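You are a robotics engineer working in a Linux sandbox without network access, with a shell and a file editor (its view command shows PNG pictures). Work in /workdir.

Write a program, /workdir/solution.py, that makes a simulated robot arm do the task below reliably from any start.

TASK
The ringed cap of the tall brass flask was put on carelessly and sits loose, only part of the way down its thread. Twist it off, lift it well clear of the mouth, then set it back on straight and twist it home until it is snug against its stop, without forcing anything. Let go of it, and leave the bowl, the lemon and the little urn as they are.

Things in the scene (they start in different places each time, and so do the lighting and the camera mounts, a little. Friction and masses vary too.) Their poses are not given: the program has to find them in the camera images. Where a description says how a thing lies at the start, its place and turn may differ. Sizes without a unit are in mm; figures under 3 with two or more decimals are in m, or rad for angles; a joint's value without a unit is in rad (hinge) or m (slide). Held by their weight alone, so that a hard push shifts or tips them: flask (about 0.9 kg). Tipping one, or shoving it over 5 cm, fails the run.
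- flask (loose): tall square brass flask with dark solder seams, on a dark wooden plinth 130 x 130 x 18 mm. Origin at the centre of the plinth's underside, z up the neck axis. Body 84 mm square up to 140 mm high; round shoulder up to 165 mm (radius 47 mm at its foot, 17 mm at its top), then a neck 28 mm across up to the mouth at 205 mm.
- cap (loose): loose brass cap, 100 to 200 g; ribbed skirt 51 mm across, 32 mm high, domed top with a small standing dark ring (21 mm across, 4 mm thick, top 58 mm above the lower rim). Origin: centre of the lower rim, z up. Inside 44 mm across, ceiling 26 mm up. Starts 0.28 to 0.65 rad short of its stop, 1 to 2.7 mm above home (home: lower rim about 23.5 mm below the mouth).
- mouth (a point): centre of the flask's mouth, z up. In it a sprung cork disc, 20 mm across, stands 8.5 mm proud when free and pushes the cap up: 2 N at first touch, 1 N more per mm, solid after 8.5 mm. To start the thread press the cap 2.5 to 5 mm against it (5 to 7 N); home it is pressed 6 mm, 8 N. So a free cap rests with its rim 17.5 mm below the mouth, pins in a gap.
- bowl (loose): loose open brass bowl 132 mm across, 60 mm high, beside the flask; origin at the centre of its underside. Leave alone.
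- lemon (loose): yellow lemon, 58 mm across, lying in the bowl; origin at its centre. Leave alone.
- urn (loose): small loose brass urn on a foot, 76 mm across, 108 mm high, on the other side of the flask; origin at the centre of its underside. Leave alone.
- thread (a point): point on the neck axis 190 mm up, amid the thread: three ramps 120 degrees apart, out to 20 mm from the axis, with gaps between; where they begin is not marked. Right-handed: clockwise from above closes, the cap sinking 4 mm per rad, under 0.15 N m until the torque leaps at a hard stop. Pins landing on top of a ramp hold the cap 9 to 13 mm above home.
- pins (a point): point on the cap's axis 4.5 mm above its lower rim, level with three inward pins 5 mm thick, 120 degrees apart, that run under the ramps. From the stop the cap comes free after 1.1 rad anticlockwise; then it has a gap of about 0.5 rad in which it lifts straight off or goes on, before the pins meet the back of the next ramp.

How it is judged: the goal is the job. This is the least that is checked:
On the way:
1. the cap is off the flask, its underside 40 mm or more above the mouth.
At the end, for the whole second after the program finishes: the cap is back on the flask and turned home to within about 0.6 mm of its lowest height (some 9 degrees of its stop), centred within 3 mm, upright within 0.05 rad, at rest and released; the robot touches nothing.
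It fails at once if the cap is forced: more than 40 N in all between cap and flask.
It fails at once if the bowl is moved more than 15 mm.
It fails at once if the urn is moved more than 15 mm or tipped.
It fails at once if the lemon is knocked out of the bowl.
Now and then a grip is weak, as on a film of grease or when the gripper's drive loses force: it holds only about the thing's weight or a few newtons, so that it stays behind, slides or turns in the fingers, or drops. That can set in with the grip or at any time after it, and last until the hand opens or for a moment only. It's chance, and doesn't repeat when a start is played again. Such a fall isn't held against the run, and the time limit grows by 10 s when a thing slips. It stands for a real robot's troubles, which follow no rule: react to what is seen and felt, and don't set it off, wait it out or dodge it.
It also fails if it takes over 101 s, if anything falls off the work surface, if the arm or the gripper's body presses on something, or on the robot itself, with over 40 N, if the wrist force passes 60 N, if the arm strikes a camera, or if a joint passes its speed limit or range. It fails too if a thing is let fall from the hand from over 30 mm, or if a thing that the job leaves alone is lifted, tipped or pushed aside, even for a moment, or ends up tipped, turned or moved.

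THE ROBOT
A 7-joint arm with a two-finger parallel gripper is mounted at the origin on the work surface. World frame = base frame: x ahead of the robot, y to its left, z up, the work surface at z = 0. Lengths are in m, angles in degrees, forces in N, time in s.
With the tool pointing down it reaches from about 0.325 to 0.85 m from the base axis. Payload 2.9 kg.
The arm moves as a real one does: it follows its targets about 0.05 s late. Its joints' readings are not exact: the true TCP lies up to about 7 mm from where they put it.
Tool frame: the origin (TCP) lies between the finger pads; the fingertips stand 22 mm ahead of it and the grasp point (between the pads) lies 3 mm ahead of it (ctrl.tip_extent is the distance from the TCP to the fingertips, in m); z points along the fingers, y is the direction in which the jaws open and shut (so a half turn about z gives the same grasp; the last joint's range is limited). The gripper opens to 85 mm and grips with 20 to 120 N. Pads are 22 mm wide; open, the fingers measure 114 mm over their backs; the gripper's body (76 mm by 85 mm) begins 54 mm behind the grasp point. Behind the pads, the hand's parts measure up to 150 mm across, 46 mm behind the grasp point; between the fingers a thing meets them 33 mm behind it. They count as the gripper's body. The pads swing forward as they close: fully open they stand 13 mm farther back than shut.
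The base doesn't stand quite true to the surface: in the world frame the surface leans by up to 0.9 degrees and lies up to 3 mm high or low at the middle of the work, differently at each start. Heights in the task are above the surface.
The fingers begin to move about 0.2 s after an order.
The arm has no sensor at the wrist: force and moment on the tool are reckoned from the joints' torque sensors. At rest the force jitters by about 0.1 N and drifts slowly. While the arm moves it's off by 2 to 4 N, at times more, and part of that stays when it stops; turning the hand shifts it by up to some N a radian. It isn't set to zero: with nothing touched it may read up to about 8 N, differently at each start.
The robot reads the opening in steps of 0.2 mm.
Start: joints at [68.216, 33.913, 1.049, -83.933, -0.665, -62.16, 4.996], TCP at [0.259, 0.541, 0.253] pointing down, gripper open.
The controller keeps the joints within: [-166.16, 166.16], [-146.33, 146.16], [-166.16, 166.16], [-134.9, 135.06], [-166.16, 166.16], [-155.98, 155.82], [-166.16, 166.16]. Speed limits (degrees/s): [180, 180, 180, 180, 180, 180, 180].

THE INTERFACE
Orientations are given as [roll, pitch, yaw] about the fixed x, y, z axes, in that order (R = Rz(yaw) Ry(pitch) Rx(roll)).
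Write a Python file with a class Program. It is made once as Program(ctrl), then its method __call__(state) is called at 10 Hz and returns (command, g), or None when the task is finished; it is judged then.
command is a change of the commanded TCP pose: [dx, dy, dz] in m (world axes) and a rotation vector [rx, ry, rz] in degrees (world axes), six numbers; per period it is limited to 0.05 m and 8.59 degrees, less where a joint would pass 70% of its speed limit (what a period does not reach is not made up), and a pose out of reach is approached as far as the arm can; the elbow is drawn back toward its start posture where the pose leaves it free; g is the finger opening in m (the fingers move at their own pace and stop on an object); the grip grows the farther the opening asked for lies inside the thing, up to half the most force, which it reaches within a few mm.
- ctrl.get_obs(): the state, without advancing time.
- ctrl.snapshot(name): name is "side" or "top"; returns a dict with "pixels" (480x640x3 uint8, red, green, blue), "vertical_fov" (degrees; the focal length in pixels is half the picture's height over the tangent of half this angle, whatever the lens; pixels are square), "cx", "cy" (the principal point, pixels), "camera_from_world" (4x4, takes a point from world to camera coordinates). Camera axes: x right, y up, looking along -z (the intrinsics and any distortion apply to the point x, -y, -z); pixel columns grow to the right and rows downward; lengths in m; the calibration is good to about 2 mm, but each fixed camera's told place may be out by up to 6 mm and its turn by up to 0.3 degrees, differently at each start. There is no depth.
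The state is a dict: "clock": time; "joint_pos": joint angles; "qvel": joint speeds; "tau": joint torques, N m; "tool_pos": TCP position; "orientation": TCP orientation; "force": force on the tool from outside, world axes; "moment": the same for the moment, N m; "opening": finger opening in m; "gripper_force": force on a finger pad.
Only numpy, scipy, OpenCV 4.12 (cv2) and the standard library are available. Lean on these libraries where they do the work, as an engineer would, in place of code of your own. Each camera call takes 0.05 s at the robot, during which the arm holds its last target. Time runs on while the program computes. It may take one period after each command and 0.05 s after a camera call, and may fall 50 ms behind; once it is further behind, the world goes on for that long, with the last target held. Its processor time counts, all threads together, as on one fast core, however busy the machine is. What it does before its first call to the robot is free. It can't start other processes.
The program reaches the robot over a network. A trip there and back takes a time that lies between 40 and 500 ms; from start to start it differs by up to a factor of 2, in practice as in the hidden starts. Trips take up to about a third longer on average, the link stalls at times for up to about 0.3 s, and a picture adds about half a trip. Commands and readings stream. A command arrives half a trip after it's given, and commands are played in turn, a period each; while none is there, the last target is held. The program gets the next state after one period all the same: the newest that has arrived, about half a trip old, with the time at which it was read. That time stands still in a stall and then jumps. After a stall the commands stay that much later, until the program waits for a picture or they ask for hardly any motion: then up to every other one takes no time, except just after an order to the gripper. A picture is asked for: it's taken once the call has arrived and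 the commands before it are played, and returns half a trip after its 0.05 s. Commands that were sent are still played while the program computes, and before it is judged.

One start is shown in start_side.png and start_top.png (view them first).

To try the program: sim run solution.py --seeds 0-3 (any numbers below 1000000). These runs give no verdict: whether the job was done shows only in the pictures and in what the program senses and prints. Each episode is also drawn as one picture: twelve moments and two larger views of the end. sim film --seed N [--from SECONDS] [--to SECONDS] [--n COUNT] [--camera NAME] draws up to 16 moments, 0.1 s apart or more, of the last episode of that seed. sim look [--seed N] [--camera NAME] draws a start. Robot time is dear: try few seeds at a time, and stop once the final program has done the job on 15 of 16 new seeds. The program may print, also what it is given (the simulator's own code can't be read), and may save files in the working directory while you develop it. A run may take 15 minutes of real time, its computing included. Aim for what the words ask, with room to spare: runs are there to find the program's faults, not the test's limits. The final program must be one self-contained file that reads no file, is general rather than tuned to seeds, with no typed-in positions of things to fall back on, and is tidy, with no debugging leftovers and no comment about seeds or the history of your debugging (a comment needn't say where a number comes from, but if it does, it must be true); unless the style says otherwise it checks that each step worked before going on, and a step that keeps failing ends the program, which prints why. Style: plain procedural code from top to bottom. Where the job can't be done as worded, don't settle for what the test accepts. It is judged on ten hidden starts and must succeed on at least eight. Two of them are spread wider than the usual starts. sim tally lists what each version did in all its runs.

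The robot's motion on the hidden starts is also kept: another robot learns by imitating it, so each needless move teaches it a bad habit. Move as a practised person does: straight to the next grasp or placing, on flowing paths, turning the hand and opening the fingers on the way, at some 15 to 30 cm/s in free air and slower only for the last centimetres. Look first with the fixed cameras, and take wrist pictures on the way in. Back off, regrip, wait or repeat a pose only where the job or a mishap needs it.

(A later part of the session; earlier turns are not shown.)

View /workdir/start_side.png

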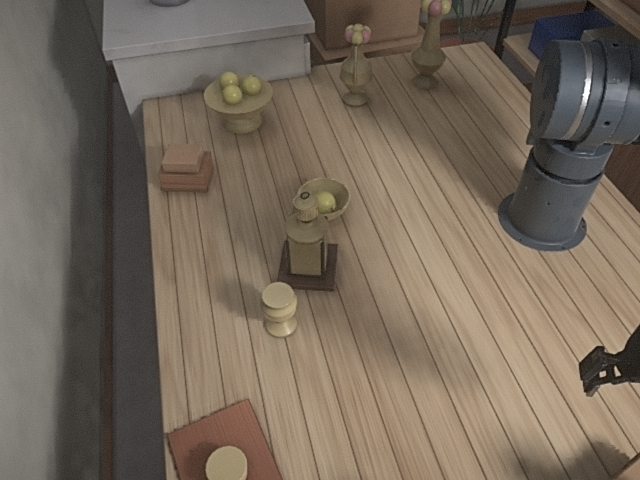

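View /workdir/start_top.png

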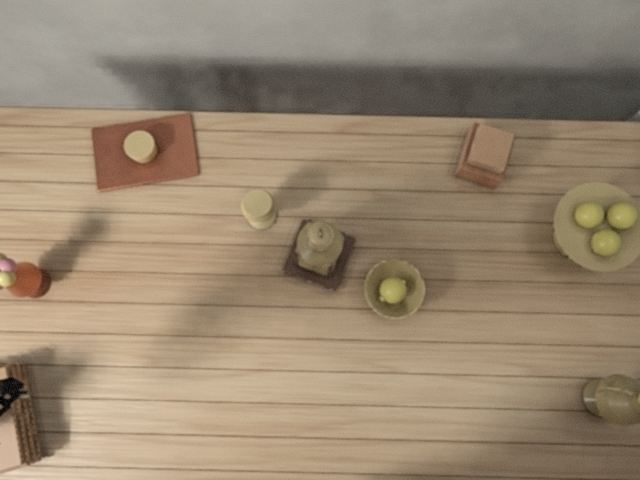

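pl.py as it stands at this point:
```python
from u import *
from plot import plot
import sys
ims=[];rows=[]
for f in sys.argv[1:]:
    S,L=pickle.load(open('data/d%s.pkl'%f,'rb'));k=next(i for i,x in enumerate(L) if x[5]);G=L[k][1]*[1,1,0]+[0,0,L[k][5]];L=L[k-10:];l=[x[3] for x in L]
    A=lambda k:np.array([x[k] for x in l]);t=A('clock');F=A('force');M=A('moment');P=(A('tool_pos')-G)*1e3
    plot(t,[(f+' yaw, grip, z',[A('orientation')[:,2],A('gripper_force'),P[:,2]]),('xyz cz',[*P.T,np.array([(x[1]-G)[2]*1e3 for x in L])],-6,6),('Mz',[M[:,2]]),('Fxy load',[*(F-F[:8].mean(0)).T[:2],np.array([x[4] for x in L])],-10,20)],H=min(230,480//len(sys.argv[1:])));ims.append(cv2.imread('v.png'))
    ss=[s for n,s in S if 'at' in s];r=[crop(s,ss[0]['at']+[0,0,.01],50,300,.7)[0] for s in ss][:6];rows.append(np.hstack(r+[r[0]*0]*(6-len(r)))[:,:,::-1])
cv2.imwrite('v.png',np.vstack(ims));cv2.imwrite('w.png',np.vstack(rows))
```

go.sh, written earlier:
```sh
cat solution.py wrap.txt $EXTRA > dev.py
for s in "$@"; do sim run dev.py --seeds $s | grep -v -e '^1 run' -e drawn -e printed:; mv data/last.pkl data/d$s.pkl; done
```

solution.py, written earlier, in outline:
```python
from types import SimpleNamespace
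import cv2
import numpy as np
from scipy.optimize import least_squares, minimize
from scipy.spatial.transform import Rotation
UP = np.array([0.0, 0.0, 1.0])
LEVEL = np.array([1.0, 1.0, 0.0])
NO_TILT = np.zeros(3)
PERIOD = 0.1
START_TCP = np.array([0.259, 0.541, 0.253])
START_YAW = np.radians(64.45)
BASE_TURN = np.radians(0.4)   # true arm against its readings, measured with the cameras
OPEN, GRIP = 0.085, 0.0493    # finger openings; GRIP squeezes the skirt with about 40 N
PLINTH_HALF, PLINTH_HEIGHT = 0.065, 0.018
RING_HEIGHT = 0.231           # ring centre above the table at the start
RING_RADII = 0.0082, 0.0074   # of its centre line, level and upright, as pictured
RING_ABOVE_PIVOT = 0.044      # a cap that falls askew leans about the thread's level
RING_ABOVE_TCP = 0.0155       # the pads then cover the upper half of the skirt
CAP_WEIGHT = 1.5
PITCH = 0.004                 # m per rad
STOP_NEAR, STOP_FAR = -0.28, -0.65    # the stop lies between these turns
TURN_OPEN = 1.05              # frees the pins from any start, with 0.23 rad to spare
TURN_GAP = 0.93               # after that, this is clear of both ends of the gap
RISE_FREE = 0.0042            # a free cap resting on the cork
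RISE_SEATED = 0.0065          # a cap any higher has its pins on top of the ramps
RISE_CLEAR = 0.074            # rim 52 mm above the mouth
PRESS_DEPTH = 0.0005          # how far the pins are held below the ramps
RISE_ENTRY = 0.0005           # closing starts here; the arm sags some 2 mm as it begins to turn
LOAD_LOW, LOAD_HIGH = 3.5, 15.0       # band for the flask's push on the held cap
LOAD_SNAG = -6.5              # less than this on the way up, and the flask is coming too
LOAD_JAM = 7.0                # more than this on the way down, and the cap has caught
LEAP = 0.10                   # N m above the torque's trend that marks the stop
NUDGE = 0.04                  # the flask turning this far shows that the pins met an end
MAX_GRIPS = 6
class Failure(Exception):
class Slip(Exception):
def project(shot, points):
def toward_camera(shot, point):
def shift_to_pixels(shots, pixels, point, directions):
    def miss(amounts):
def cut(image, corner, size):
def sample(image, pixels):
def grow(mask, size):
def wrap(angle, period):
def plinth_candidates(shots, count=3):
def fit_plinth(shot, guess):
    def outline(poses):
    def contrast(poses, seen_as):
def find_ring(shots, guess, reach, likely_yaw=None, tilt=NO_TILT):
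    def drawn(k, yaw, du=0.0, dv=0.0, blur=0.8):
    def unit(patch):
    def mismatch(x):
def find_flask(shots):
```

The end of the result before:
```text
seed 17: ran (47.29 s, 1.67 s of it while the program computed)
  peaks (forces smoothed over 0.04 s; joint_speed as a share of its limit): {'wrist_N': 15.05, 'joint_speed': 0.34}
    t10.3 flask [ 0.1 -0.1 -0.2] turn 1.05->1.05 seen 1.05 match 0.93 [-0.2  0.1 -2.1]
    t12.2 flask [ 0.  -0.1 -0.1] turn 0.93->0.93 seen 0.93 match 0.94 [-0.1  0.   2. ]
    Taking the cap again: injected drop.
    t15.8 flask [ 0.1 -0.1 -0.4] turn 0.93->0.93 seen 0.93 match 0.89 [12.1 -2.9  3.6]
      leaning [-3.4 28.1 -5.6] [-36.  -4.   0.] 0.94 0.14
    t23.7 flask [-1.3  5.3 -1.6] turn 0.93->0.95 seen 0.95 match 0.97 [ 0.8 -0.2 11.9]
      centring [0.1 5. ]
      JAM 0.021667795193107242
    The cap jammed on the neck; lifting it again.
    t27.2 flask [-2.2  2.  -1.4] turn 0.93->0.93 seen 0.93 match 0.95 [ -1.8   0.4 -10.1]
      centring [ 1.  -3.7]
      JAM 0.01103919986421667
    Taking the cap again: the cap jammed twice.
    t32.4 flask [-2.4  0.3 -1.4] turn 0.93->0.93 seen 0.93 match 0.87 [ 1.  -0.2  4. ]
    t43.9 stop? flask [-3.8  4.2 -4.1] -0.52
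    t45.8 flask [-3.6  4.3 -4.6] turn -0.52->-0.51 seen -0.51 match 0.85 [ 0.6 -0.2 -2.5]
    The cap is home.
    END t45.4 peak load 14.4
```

```bash
cd /workdir && bash go.sh 30 31 32 33 && python3 pl.py 30 31 32 33
```

```text
seed 30: ran (27.75 s, 0.28 s of it while the program computed)
  peaks (forces smoothed over 0.04 s; joint_speed as a share of its limit): {'wrist_N': 8.75, 'joint_speed': 0.17}
    t10.7 flask [ 0.   0.6 -0.3] turn 1.05->1.06 seen 1.06 match 0.94 [ 0.6 -0.2 -0.7]
    t12.6 flask [1.2 2.1 0. ] turn 0.93->0.92 seen 0.92 match 0.79 [-0.   0.   2.7]
      centring [0.6 1.6]
    t23.2 stop? flask [-0.4  2.8  0.2] -0.33
    t24.3 stop? flask [-1.2  4.6 -5. ] -0.35
    t26.3 flask [-0.4  6.1 -6.5] turn -0.35->-0.32 seen -0.32 match 0.85 [ 1.4 -0.4 -0.5]
    The cap is home.
    END t25.8 peak load 10.0
seed 31: ran (27.03 s, 0.35 s of it while the program computed)
  peaks (forces smoothed over 0.04 s; joint_speed as a share of its limit): {'wrist_N': 10.36, 'joint_speed': 0.17}
    t10.0 flask [-0.5 -0.   0.4] turn 1.05->1.04 seen 1.04 match 0.97 [-0.3  0.1 -0.8]
    t11.8 flask [-0.4  0.2  0.4] turn 0.93->0.93 seen 0.93 match 0.98 [ 1.  -0.2  0.5]
      centring [-0.8  0.4]
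    t23.0 stop? flask [-2.6  0.8 -1.7] -0.38
    t23.7 stop? flask [-2.8  1.4 -4.8] -0.39
    t25.6 flask [-2.7  2.9 -6.6] turn -0.39->-0.36 seen -0.36 match 0.93 [ 0.2 -0.  -1.9]
    The cap is home.
    END t25.2 peak load 11.3
seed 32: ran (29.72 s, 0.39 s of it while the program computed)
  peaks (forces smoothed over 0.04 s; joint_speed as a share of its limit): {'wrist_N': 10.92, 'joint_speed': 0.18}
    t11.2 flask [ 0.  -0.1  0. ] turn 1.05->1.05 seen 1.05 match 0.97 [-0.4  0.1 -1.2]
    t13.1 flask [0.1 0.  0.1] turn 0.93->0.93 seen 0.93 match 0.87 [-0.8  0.1  1.1]
      centring [ 0.9 -0. ]
    t26.0 stop? flask [-0.2  2.6 -4.1] -0.59
    t28.2 flask [ 0.2  3.6 -5.4] turn -0.59->-0.57 seen -0.57 match 0.93 [ 0.2 -0.  -1.6]
    The cap is home.
    END t27.5 peak load 11.8
seed 33: ran (27.51 s, 0.49 s of it while the program computed)
  peaks (forces smoothed over 0.04 s; joint_speed as a share of its limit): {'wrist_N': 9.13, 'joint_speed': 0.17}
    t9.6 flask [0. 0. 0.] turn 1.05->1.05 seen 1.05 match 0.97 [ 0.2 -0.   1.1]
    t11.3 flask [ 1.5 -1.1  0. ] turn 0.93->0.93 seen 0.93 match 0.98 [-1.3  0.2  0.8]
      centring [ 1.4 -1.1]
    t23.6 stop? flask [ 2.4 -0.8 -2.2] -0.54
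    t24.3 stop? flask [ 2.5 -0.2 -5.6] -0.55
    t26.0 flask [ 3.3  1.5 -7.1] turn -0.55->-0.52 seen -0.52 match 0.88 [-0.4  0.1 -0.6]
    The cap is home.
    END t25.8 peak load 10.8
```

View /workdir/w.png

```bash
cd /workdir && bash go.sh 34 35 36 37; ls -t | head
```

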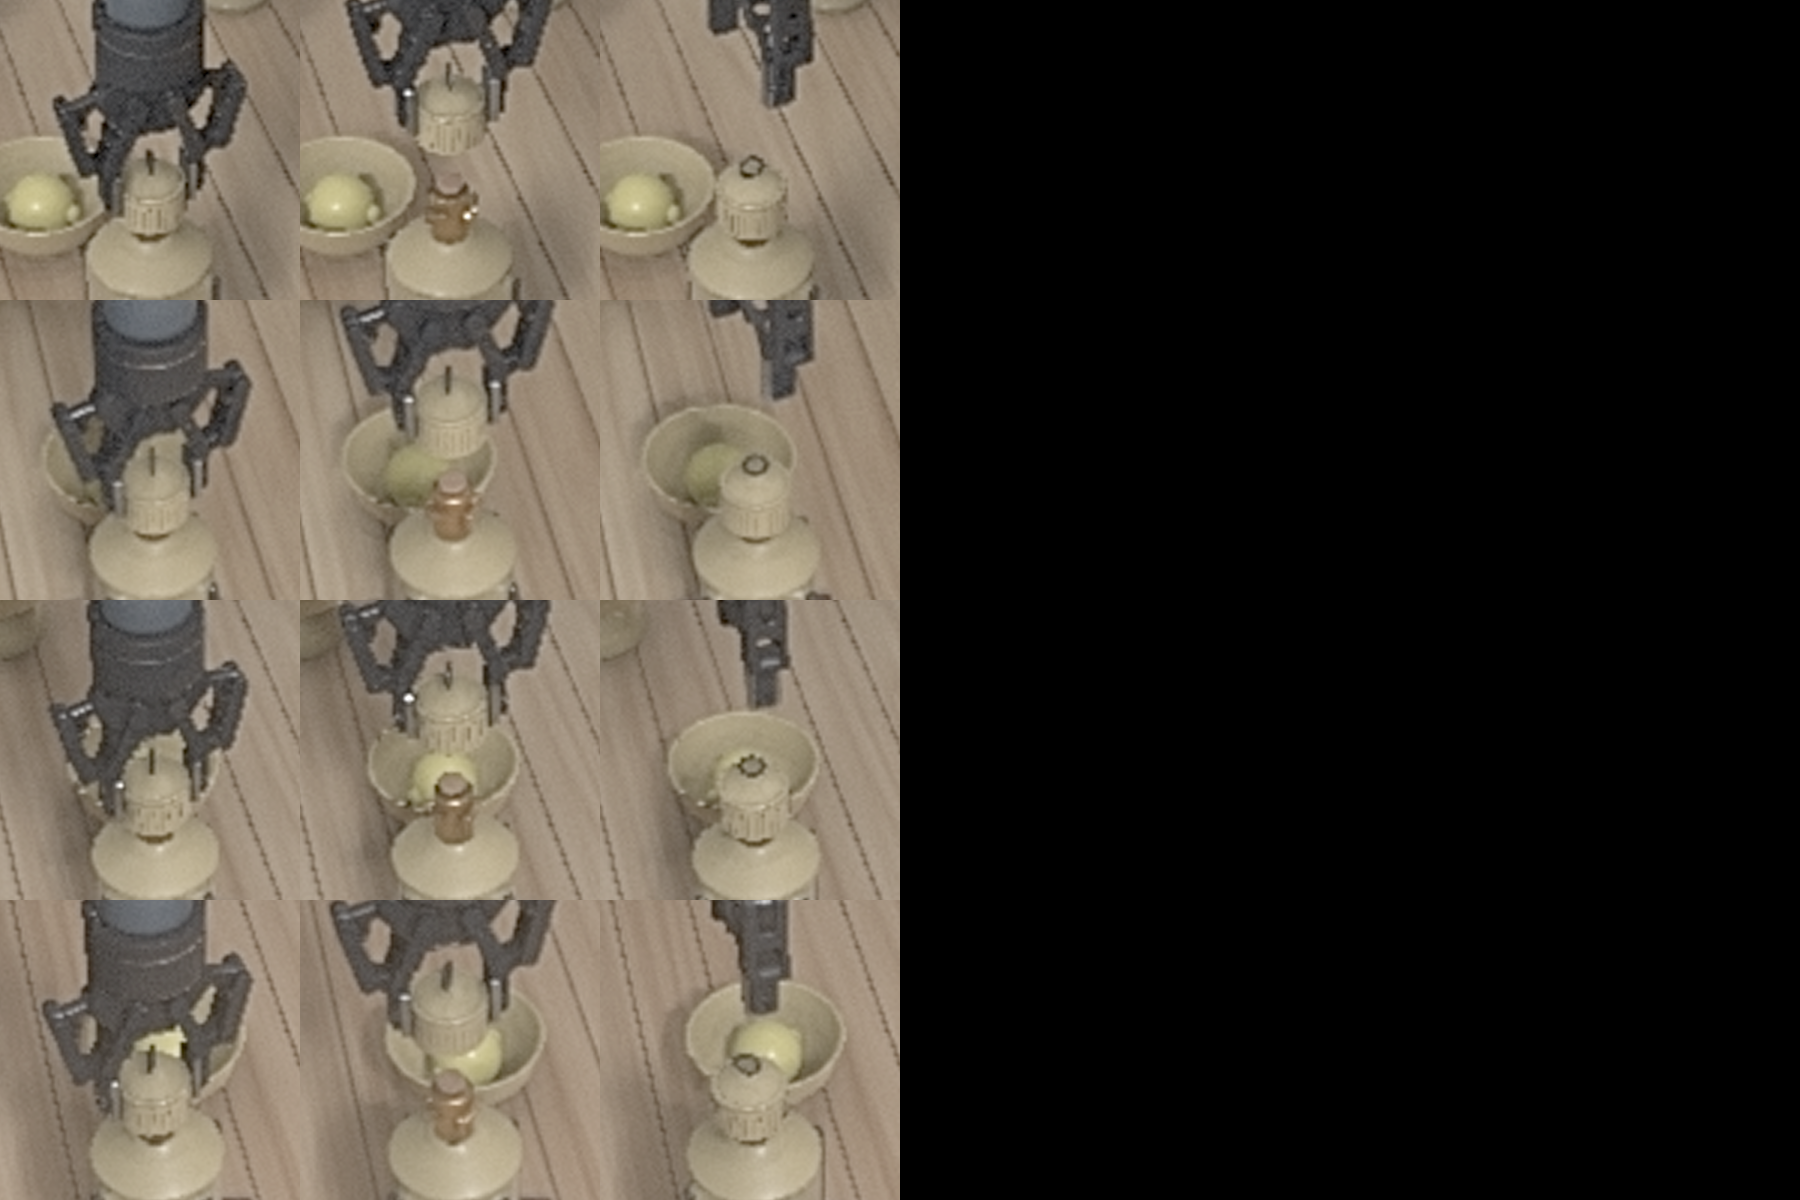

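```text
seed 34: ran (28.55 s, 0.42 s of it while the program computed)
  peaks (forces smoothed over 0.04 s; joint_speed as a share of its limit): {'wrist_N': 9.47, 'joint_speed': 0.17}
    t9.8 flask [0.4 0.3 2.1] turn 1.05->1.01 seen 1.01 match 0.81 [-0.8  0.5 -1.3]
    t11.7 flask [0.1 1.4 3.6] turn 0.93->0.91 seen 0.91 match 0.80 [ 0.  -0.   1.1]
      centring [0.5 0.7]
    t25.2 stop? flask [ 0.8  2.5 -0.9] -0.66
    t27.1 flask [ 0.9  3.6 -2. ] turn -0.66->-0.64 seen -0.64 match 0.94 [-0.5  0.3 -2.6]
    The cap is home.
    END t26.7 peak load 11.5
seed 35: ran (30.84 s, 0.36 s of it while the program computed)
  peaks (forces smoothed over 0.04 s; joint_speed as a share of its limit): {'wrist_N': 9.59, 'joint_speed': 0.18}
    t10.5 flask [ 0.7 -0.3 14.8] turn 1.05->0.79 seen 0.79 match 0.92 [-0.1  0.   1.5]
    t12.4 flask [ 0.2  0.5 16.2] turn 0.57->0.55 seen 0.55 match 0.94 [ 0.5 -0.2  2.5]
      centring [-0.3  0.7]
    t24.5 stop? flask [-1.4  0.5 15.9] -0.64
    t25.9 stop? flask [-1.4  0.5 15.9] -0.8
    t27.3 stop? flask [-1.3  0.3 13.4] -0.9
    t29.4 flask [-1.4  0.5 12.7] turn -0.90->-0.54 seen -0.54 match 0.96 [-0.4  0.2 -1.6]
    The cap is home.
    END t28.9 peak load 12.0
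seed 36: ran (48.4 s, 0.59 s of it while the program computed)
  peaks (forces smoothed over 0.04 s; joint_speed as a share of its limit): {'wrist_N': 14.43, 'joint_speed': 0.17}
    t10.7 flask [0. 0. 0.] turn 1.05->0.71 seen 0.71 match 0.95 [ 0.1 -0.   1.5]
    Taking the cap again: the cap didn't turn with the fingers.
    t12.8 flask [0. 0. 0.] turn 0.71->0.71 seen 0.71 match 0.95 [-0.8  0.2  3. ]
    t18.8 flask [0.3 4.5 6. ] turn 1.05->0.95 seen 0.95 match 0.96 [-0.9  0.2 -6.2]
    Taking the cap again: the pins are still under the ramps.
    t23.6 flask [0.3 4.1 6. ] turn 0.53->0.53 seen 0.53 match 0.98 [ 0.8 -0.2  4.5]
    t28.4 flask [ 1.5  0.5 23.8] turn 1.05->0.74 seen 0.74 match 0.93 [-0.6  0.2  0.7]
    t30.3 flask [ 1.2  1.  24.5] turn 0.52->0.51 seen 0.51 match 0.97 [ 0.4 -0.1  2.4]
      centring [-0.2  0.5]
    t42.6 stop? flask [ 0.2  1.4 24. ] -0.73
    t44.0 stop? flask [-0.2  1.6 23.9] -0.88
    t45.0 stop? flask [-1.7  3.1 22.2] -0.95
    t46.9 flask [-1.8  3.2 21.8] turn -0.95->-0.55 seen -0.55 match 0.92 [-0.2  0.  -1.5]
    The cap is home.
    END t46.5 peak load 13.9
seed 37: ran (72.17 s, 6.28 s of it while the program computed)
  peaks (forces smoothed over 0.04 s; joint_speed as a share of its limit): {'wrist_N': 15.34, 'joint_speed': 0.17}
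    t9.6 flask [ 1.5 -0.6  0.4] turn 1.05->1.04 seen 1.04 match 0.92 [-0.4  0.1 -0.4]
    t11.4 flask [3.4 0.3 1.7] turn 0.93->0.91 seen 0.91 match 0.92 [-1.4  0.3  2.9]
      centring [1.8 1. ]
      JAM 0.0128533318578882
    The cap jammed on the neck; lifting it again.
    t16.1 flask [4.3 1.  2.4] turn 0.93->0.92 seen 0.92 match 0.95 [-1.   0.2  1.2]
      centring [1.2 0.6]
      JAM 0.013128327273546542
    Taking the cap again: the cap jammed twice.
    t20.9 flask [4.3 1.  2.4] turn 1.08->1.08 seen 1.08 match 0.75 [ 0.5 -0.1 15.5]
      leaning [ 9.2  3.2 24.4] [-3.  8.  0.] 0.79 0.1
    Taking the cap again: the fingers didn't close on the cap.
    t29.9 flask [4.3 1.  2.4] turn 1.18->1.18 seen 1.18 match 0.73 [ 0.1 -0.  14.8]
      leaning [ 9.3  3.3 24.7] [-3.  8.  0.] 0.81 -0.0
    Taking the cap again: the fingers didn't close on the cap.
    t39.4 flask [4.3 1.  2.4] turn 1.18->1.18 seen 1.18 match 0.75 [ 0.9 -0.2 15.9]
      leaning [ 9.2  3.3 24.7] [-3.  8.  0.] 0.8 0.01
    Taking the cap again: the fingers didn't close on the cap.
    t49.0 flask [4.3 1.  2.4] turn 1.19->1.19 seen 1.19 match 0.73 [ 0.4 -0.1 15.5]
      leaning [ 9.2  3.3 24.2] [-3.  8.  0.] 0.82 -0.02
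    Taking the cap again: the fingers didn't close on the cap.
    t58.3 flask [4.3 1.  2.4] turn 1.17->1.17 seen 1.17 match 0.72 [ 0.9 -0.2 16. ]
      leaning [ 9.2  3.3 24.2] [-3.  8.  0.] 0.8 -0.02
    Taking the cap again: the fingers didn't close on the cap.
    t67.8 flask [4.3 1.  2.4] turn 1.15->1.15 seen 1.15 match 0.74 [-0.1  0.  14.5]
      leaning [ 9.2  3.2 24.6] [-3.  8.  0.] 0.81 0.03
    Stopped: the cap isn't home after 6 grips.
    END t69.4 peak load 16.5
data
pics
dev.py
w.png
v.png
solution.py
wrap.txt
an.py
drop2.txt
drop.txt
```

```bash
cd /workdir && python3 pl.py 35 36 37; cat u.py plot.py | head -80
```

View /workdir/w.png

View /workdir/v.png

```text
import pickle,cv2,numpy as np
from scipy.spatial.transform import Rotation as Ro
np.set_printoptions(precision=2,suppress=True,linewidth=200)
def proj(c,P):
    T=c['camera_from_world']; q=np.asarray(P)@T[:3,:3].T+T[:3,3]; f=240/np.tan(np.radians(c['vertical_fov'])/2)
    return np.stack([c['cx']+f*q[...,0]/-q[...,2],c['cy']-f*q[...,1]/-q[...,2]],-1)
def crop(c,P,r=60,n=480,g=1):
    u=proj(c,P); s=n/(2*r); M=np.array([[s,0,n/2-s*u[0]],[0,s,n/2-s*u[1]]])
    im=cv2.warpAffine(c['pixels'],M,(n,n),flags=cv2.INTER_CUBIC)
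    return (255*(im/255.)**g).astype('uint8'),M
def save(rows): cv2.imwrite('v.png',np.vstack([np.hstack(r) for r in rows])[:,:,::-1])
import cv2,numpy as np
def plot(t,panels,name='v.png',W=1800,H=220):
    ims=[];cols=[(200,0,0),(0,150,0),(0,0,220),(0,0,0),(200,0,200)]
    for title,ys,*lim in panels:
        im=np.full((H,W,3),255,'uint8');lo,hi=lim or (np.nanmin(ys),np.nanmax(ys))
        X=lambda v:(50+(v-t[0])/(t[-1]-t[0])*(W-60));Y=lambda v:H-8-(v-lo)/(hi-lo+1e-9)*(H-16)
        for s in range(int(t[0])+1,int(t[-1])+1): cv2.line(im,(int(X(s)),0),(int(X(s)),H),(225,)*3);cv2.putText(im,str(s),(int(X(s)),H-2),0,.4,(0,0,0))
        for v in np.linspace(lo,hi,7): cv2.line(im,(50,int(Y(v))),(W,int(Y(v))),(225,)*3);cv2.putText(im,'%.2f'%v,(0,int(Y(v))+4),0,.4,(0,0,0))
        for y,c in zip(ys,cols): cv2.polylines(im,[np.c_[X(t),np.clip(Y(np.nan_to_num(y)),0,H)].astype('int32')],0,c,1,cv2.LINE_AA)
        cv2.putText(im,title,(60,16),0,.55,(0,0,0));im[-1]=0;ims.append(im)
    cv2.imwrite(name,np.vstack(ims))
```

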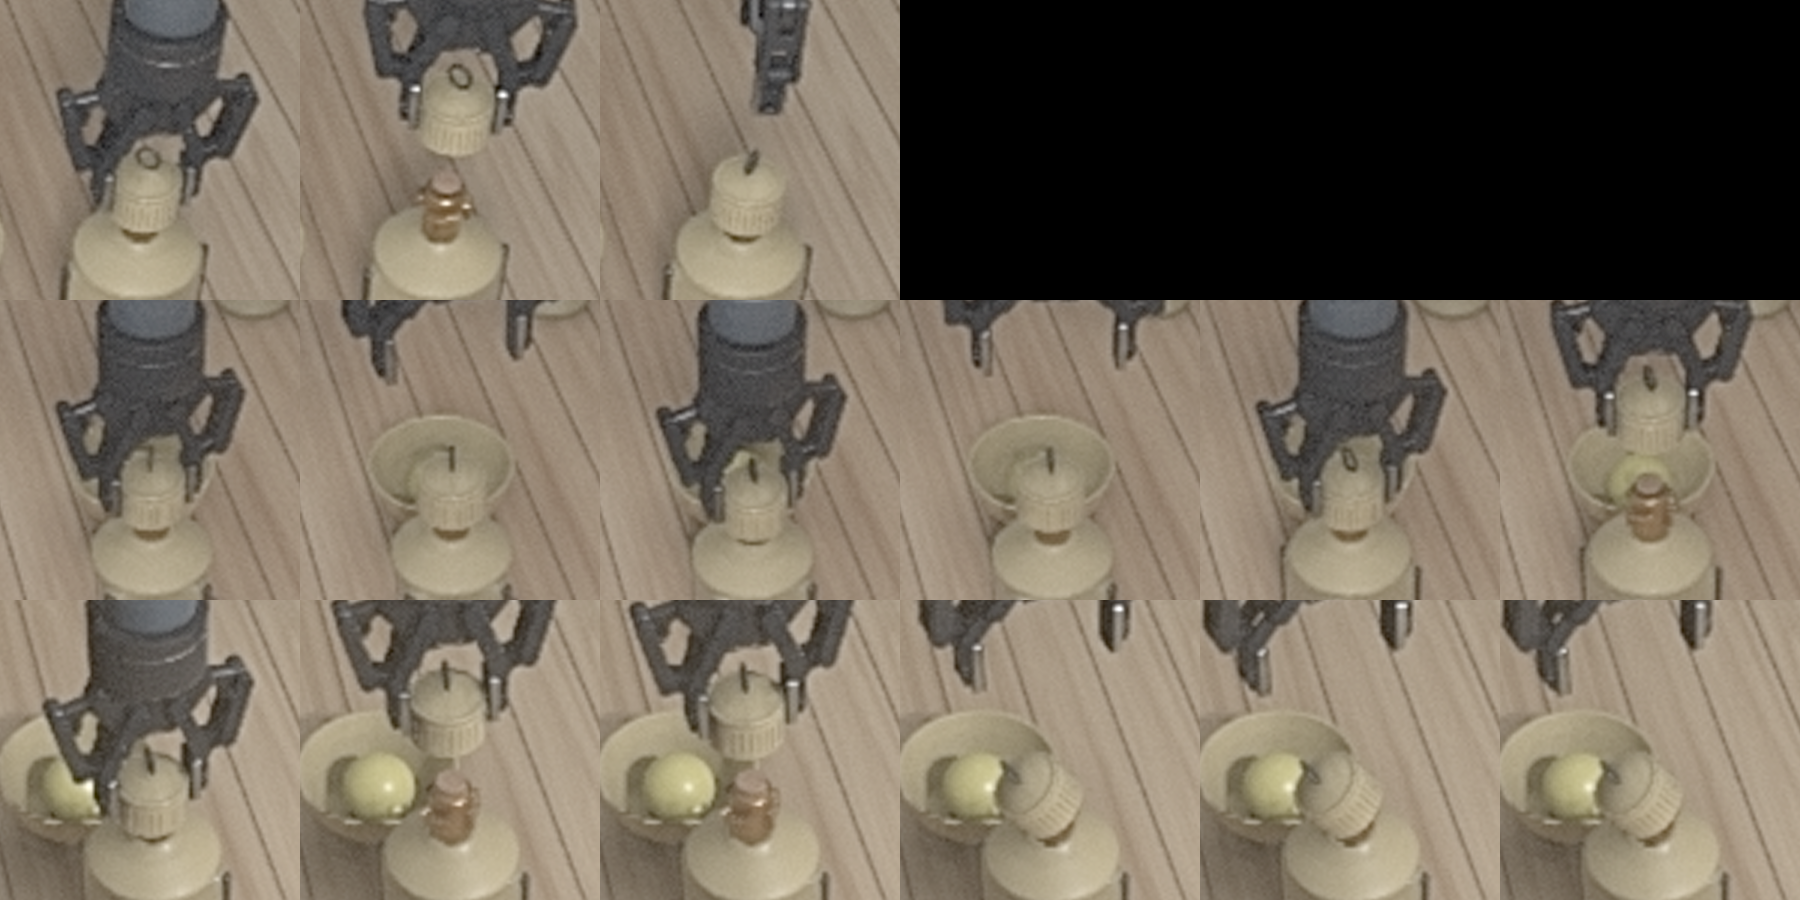

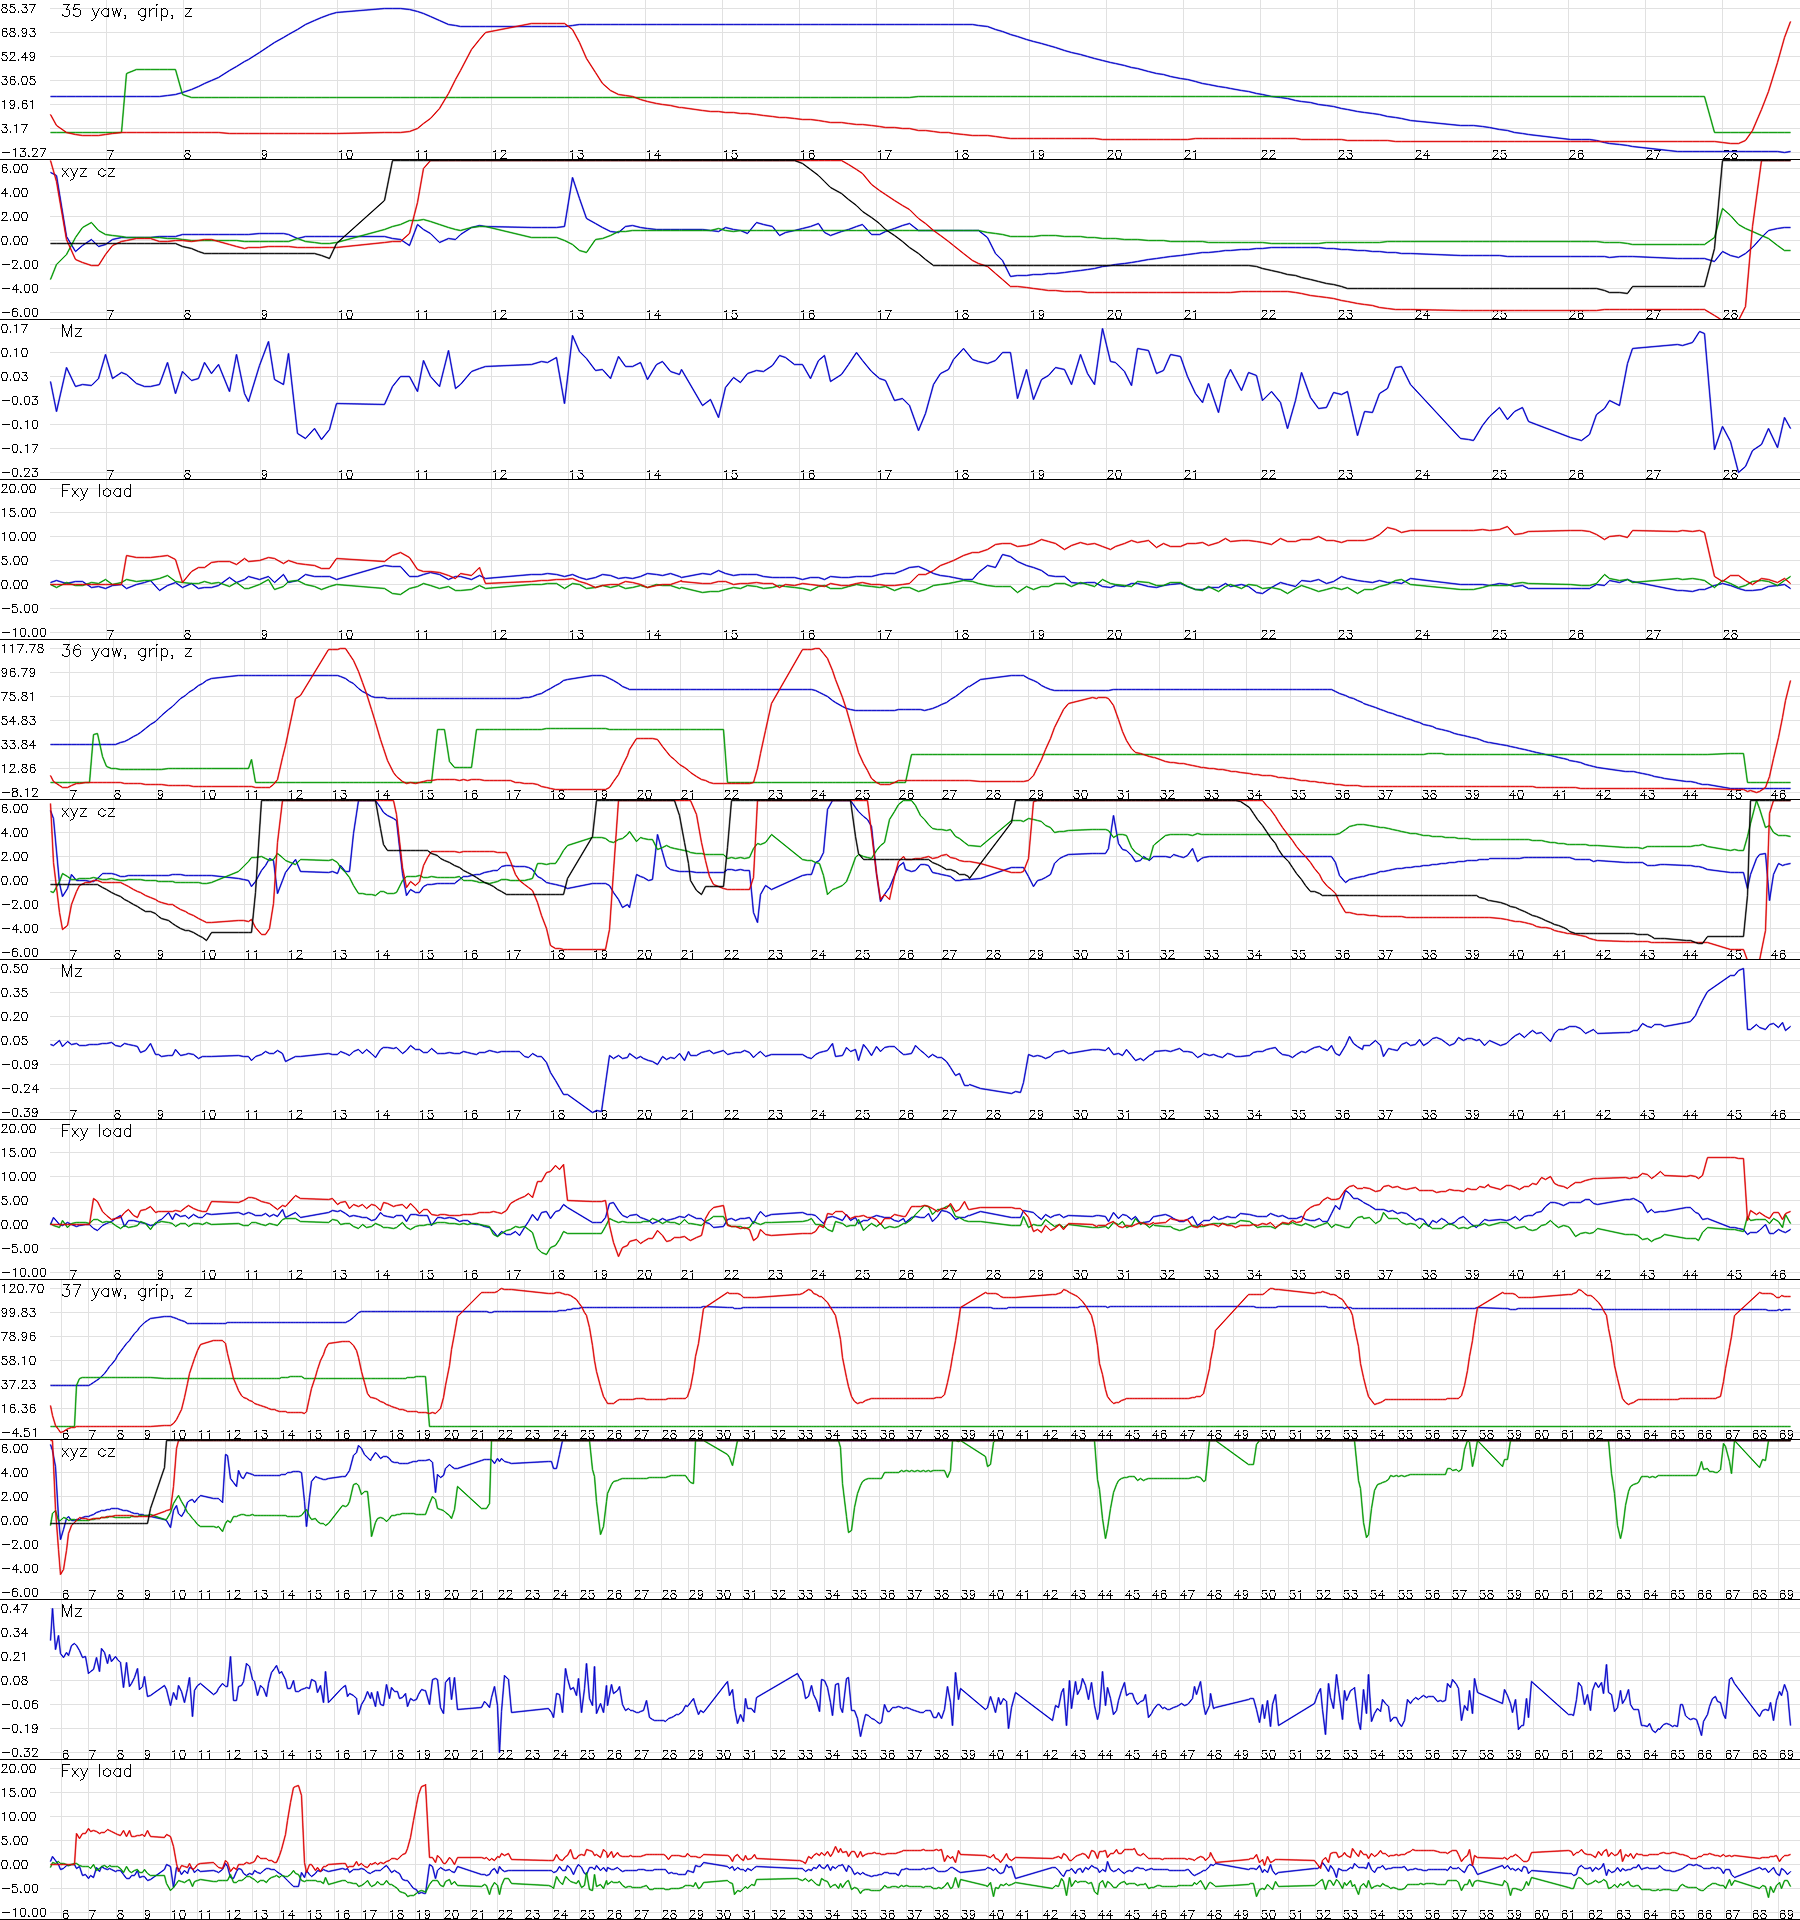

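```bash
cd /workdir && cat > ov.py <<'E'
from u import *
import sys
import solution as so
rows=[]
def prep(s):
    s=dict(s);s["grey"] = s["pixels"][..., :2].mean(2, dtype=np.float32);s["log"] = cv2.GaussianBlur(np.log(s["grey"] + 8), (0, 0), 0.8);return s
for f in sys.argv[1:]:
    S,L=pickle.load(open('data/d%s.pkl'%f,'rb'))
    fl=so.find_flask([prep(S[0][1]),prep(S[1][1])])
    ss=[S[1][1]]+[s for n,s in S if 'at' in s][:3];r=[]
    for s in ss:
        p=so.fit_plinth(prep(s),fl.first_plinth);ax=fl.side_ring+(p-fl.first_plinth)*[1,1,0]
        im,M=crop(s,ax+[0,0,.005],42,450,.7)
        def circ(z,rad,col):
            a=np.linspace(0,6.283,60)
            P=ax+np.c_[rad*np.cos(a),rad*np.sin(a),0*a+z-.231]
            for u in proj(s,P)@M[:,:2].T+M[:,2]: cv2.circle(im,tuple(int(v) for v in u),1,col,-1)
        z=s['state']['tool_pos'][2]
        up=.074 if s is ss[2] or (f=='37' and s is ss[3]) else 0
        circ(.1835+up,.0255,(255,0,0));circ(.14,.047,(0,0,255))
        if up: circ(.2135,.01,(0,255,0));circ(.165,.017,(0,255,0))
        r.append(im)
    rows.append(r)
save(rows)
E
python3 ov.py 37 33 30
```

View /workdir/v.png

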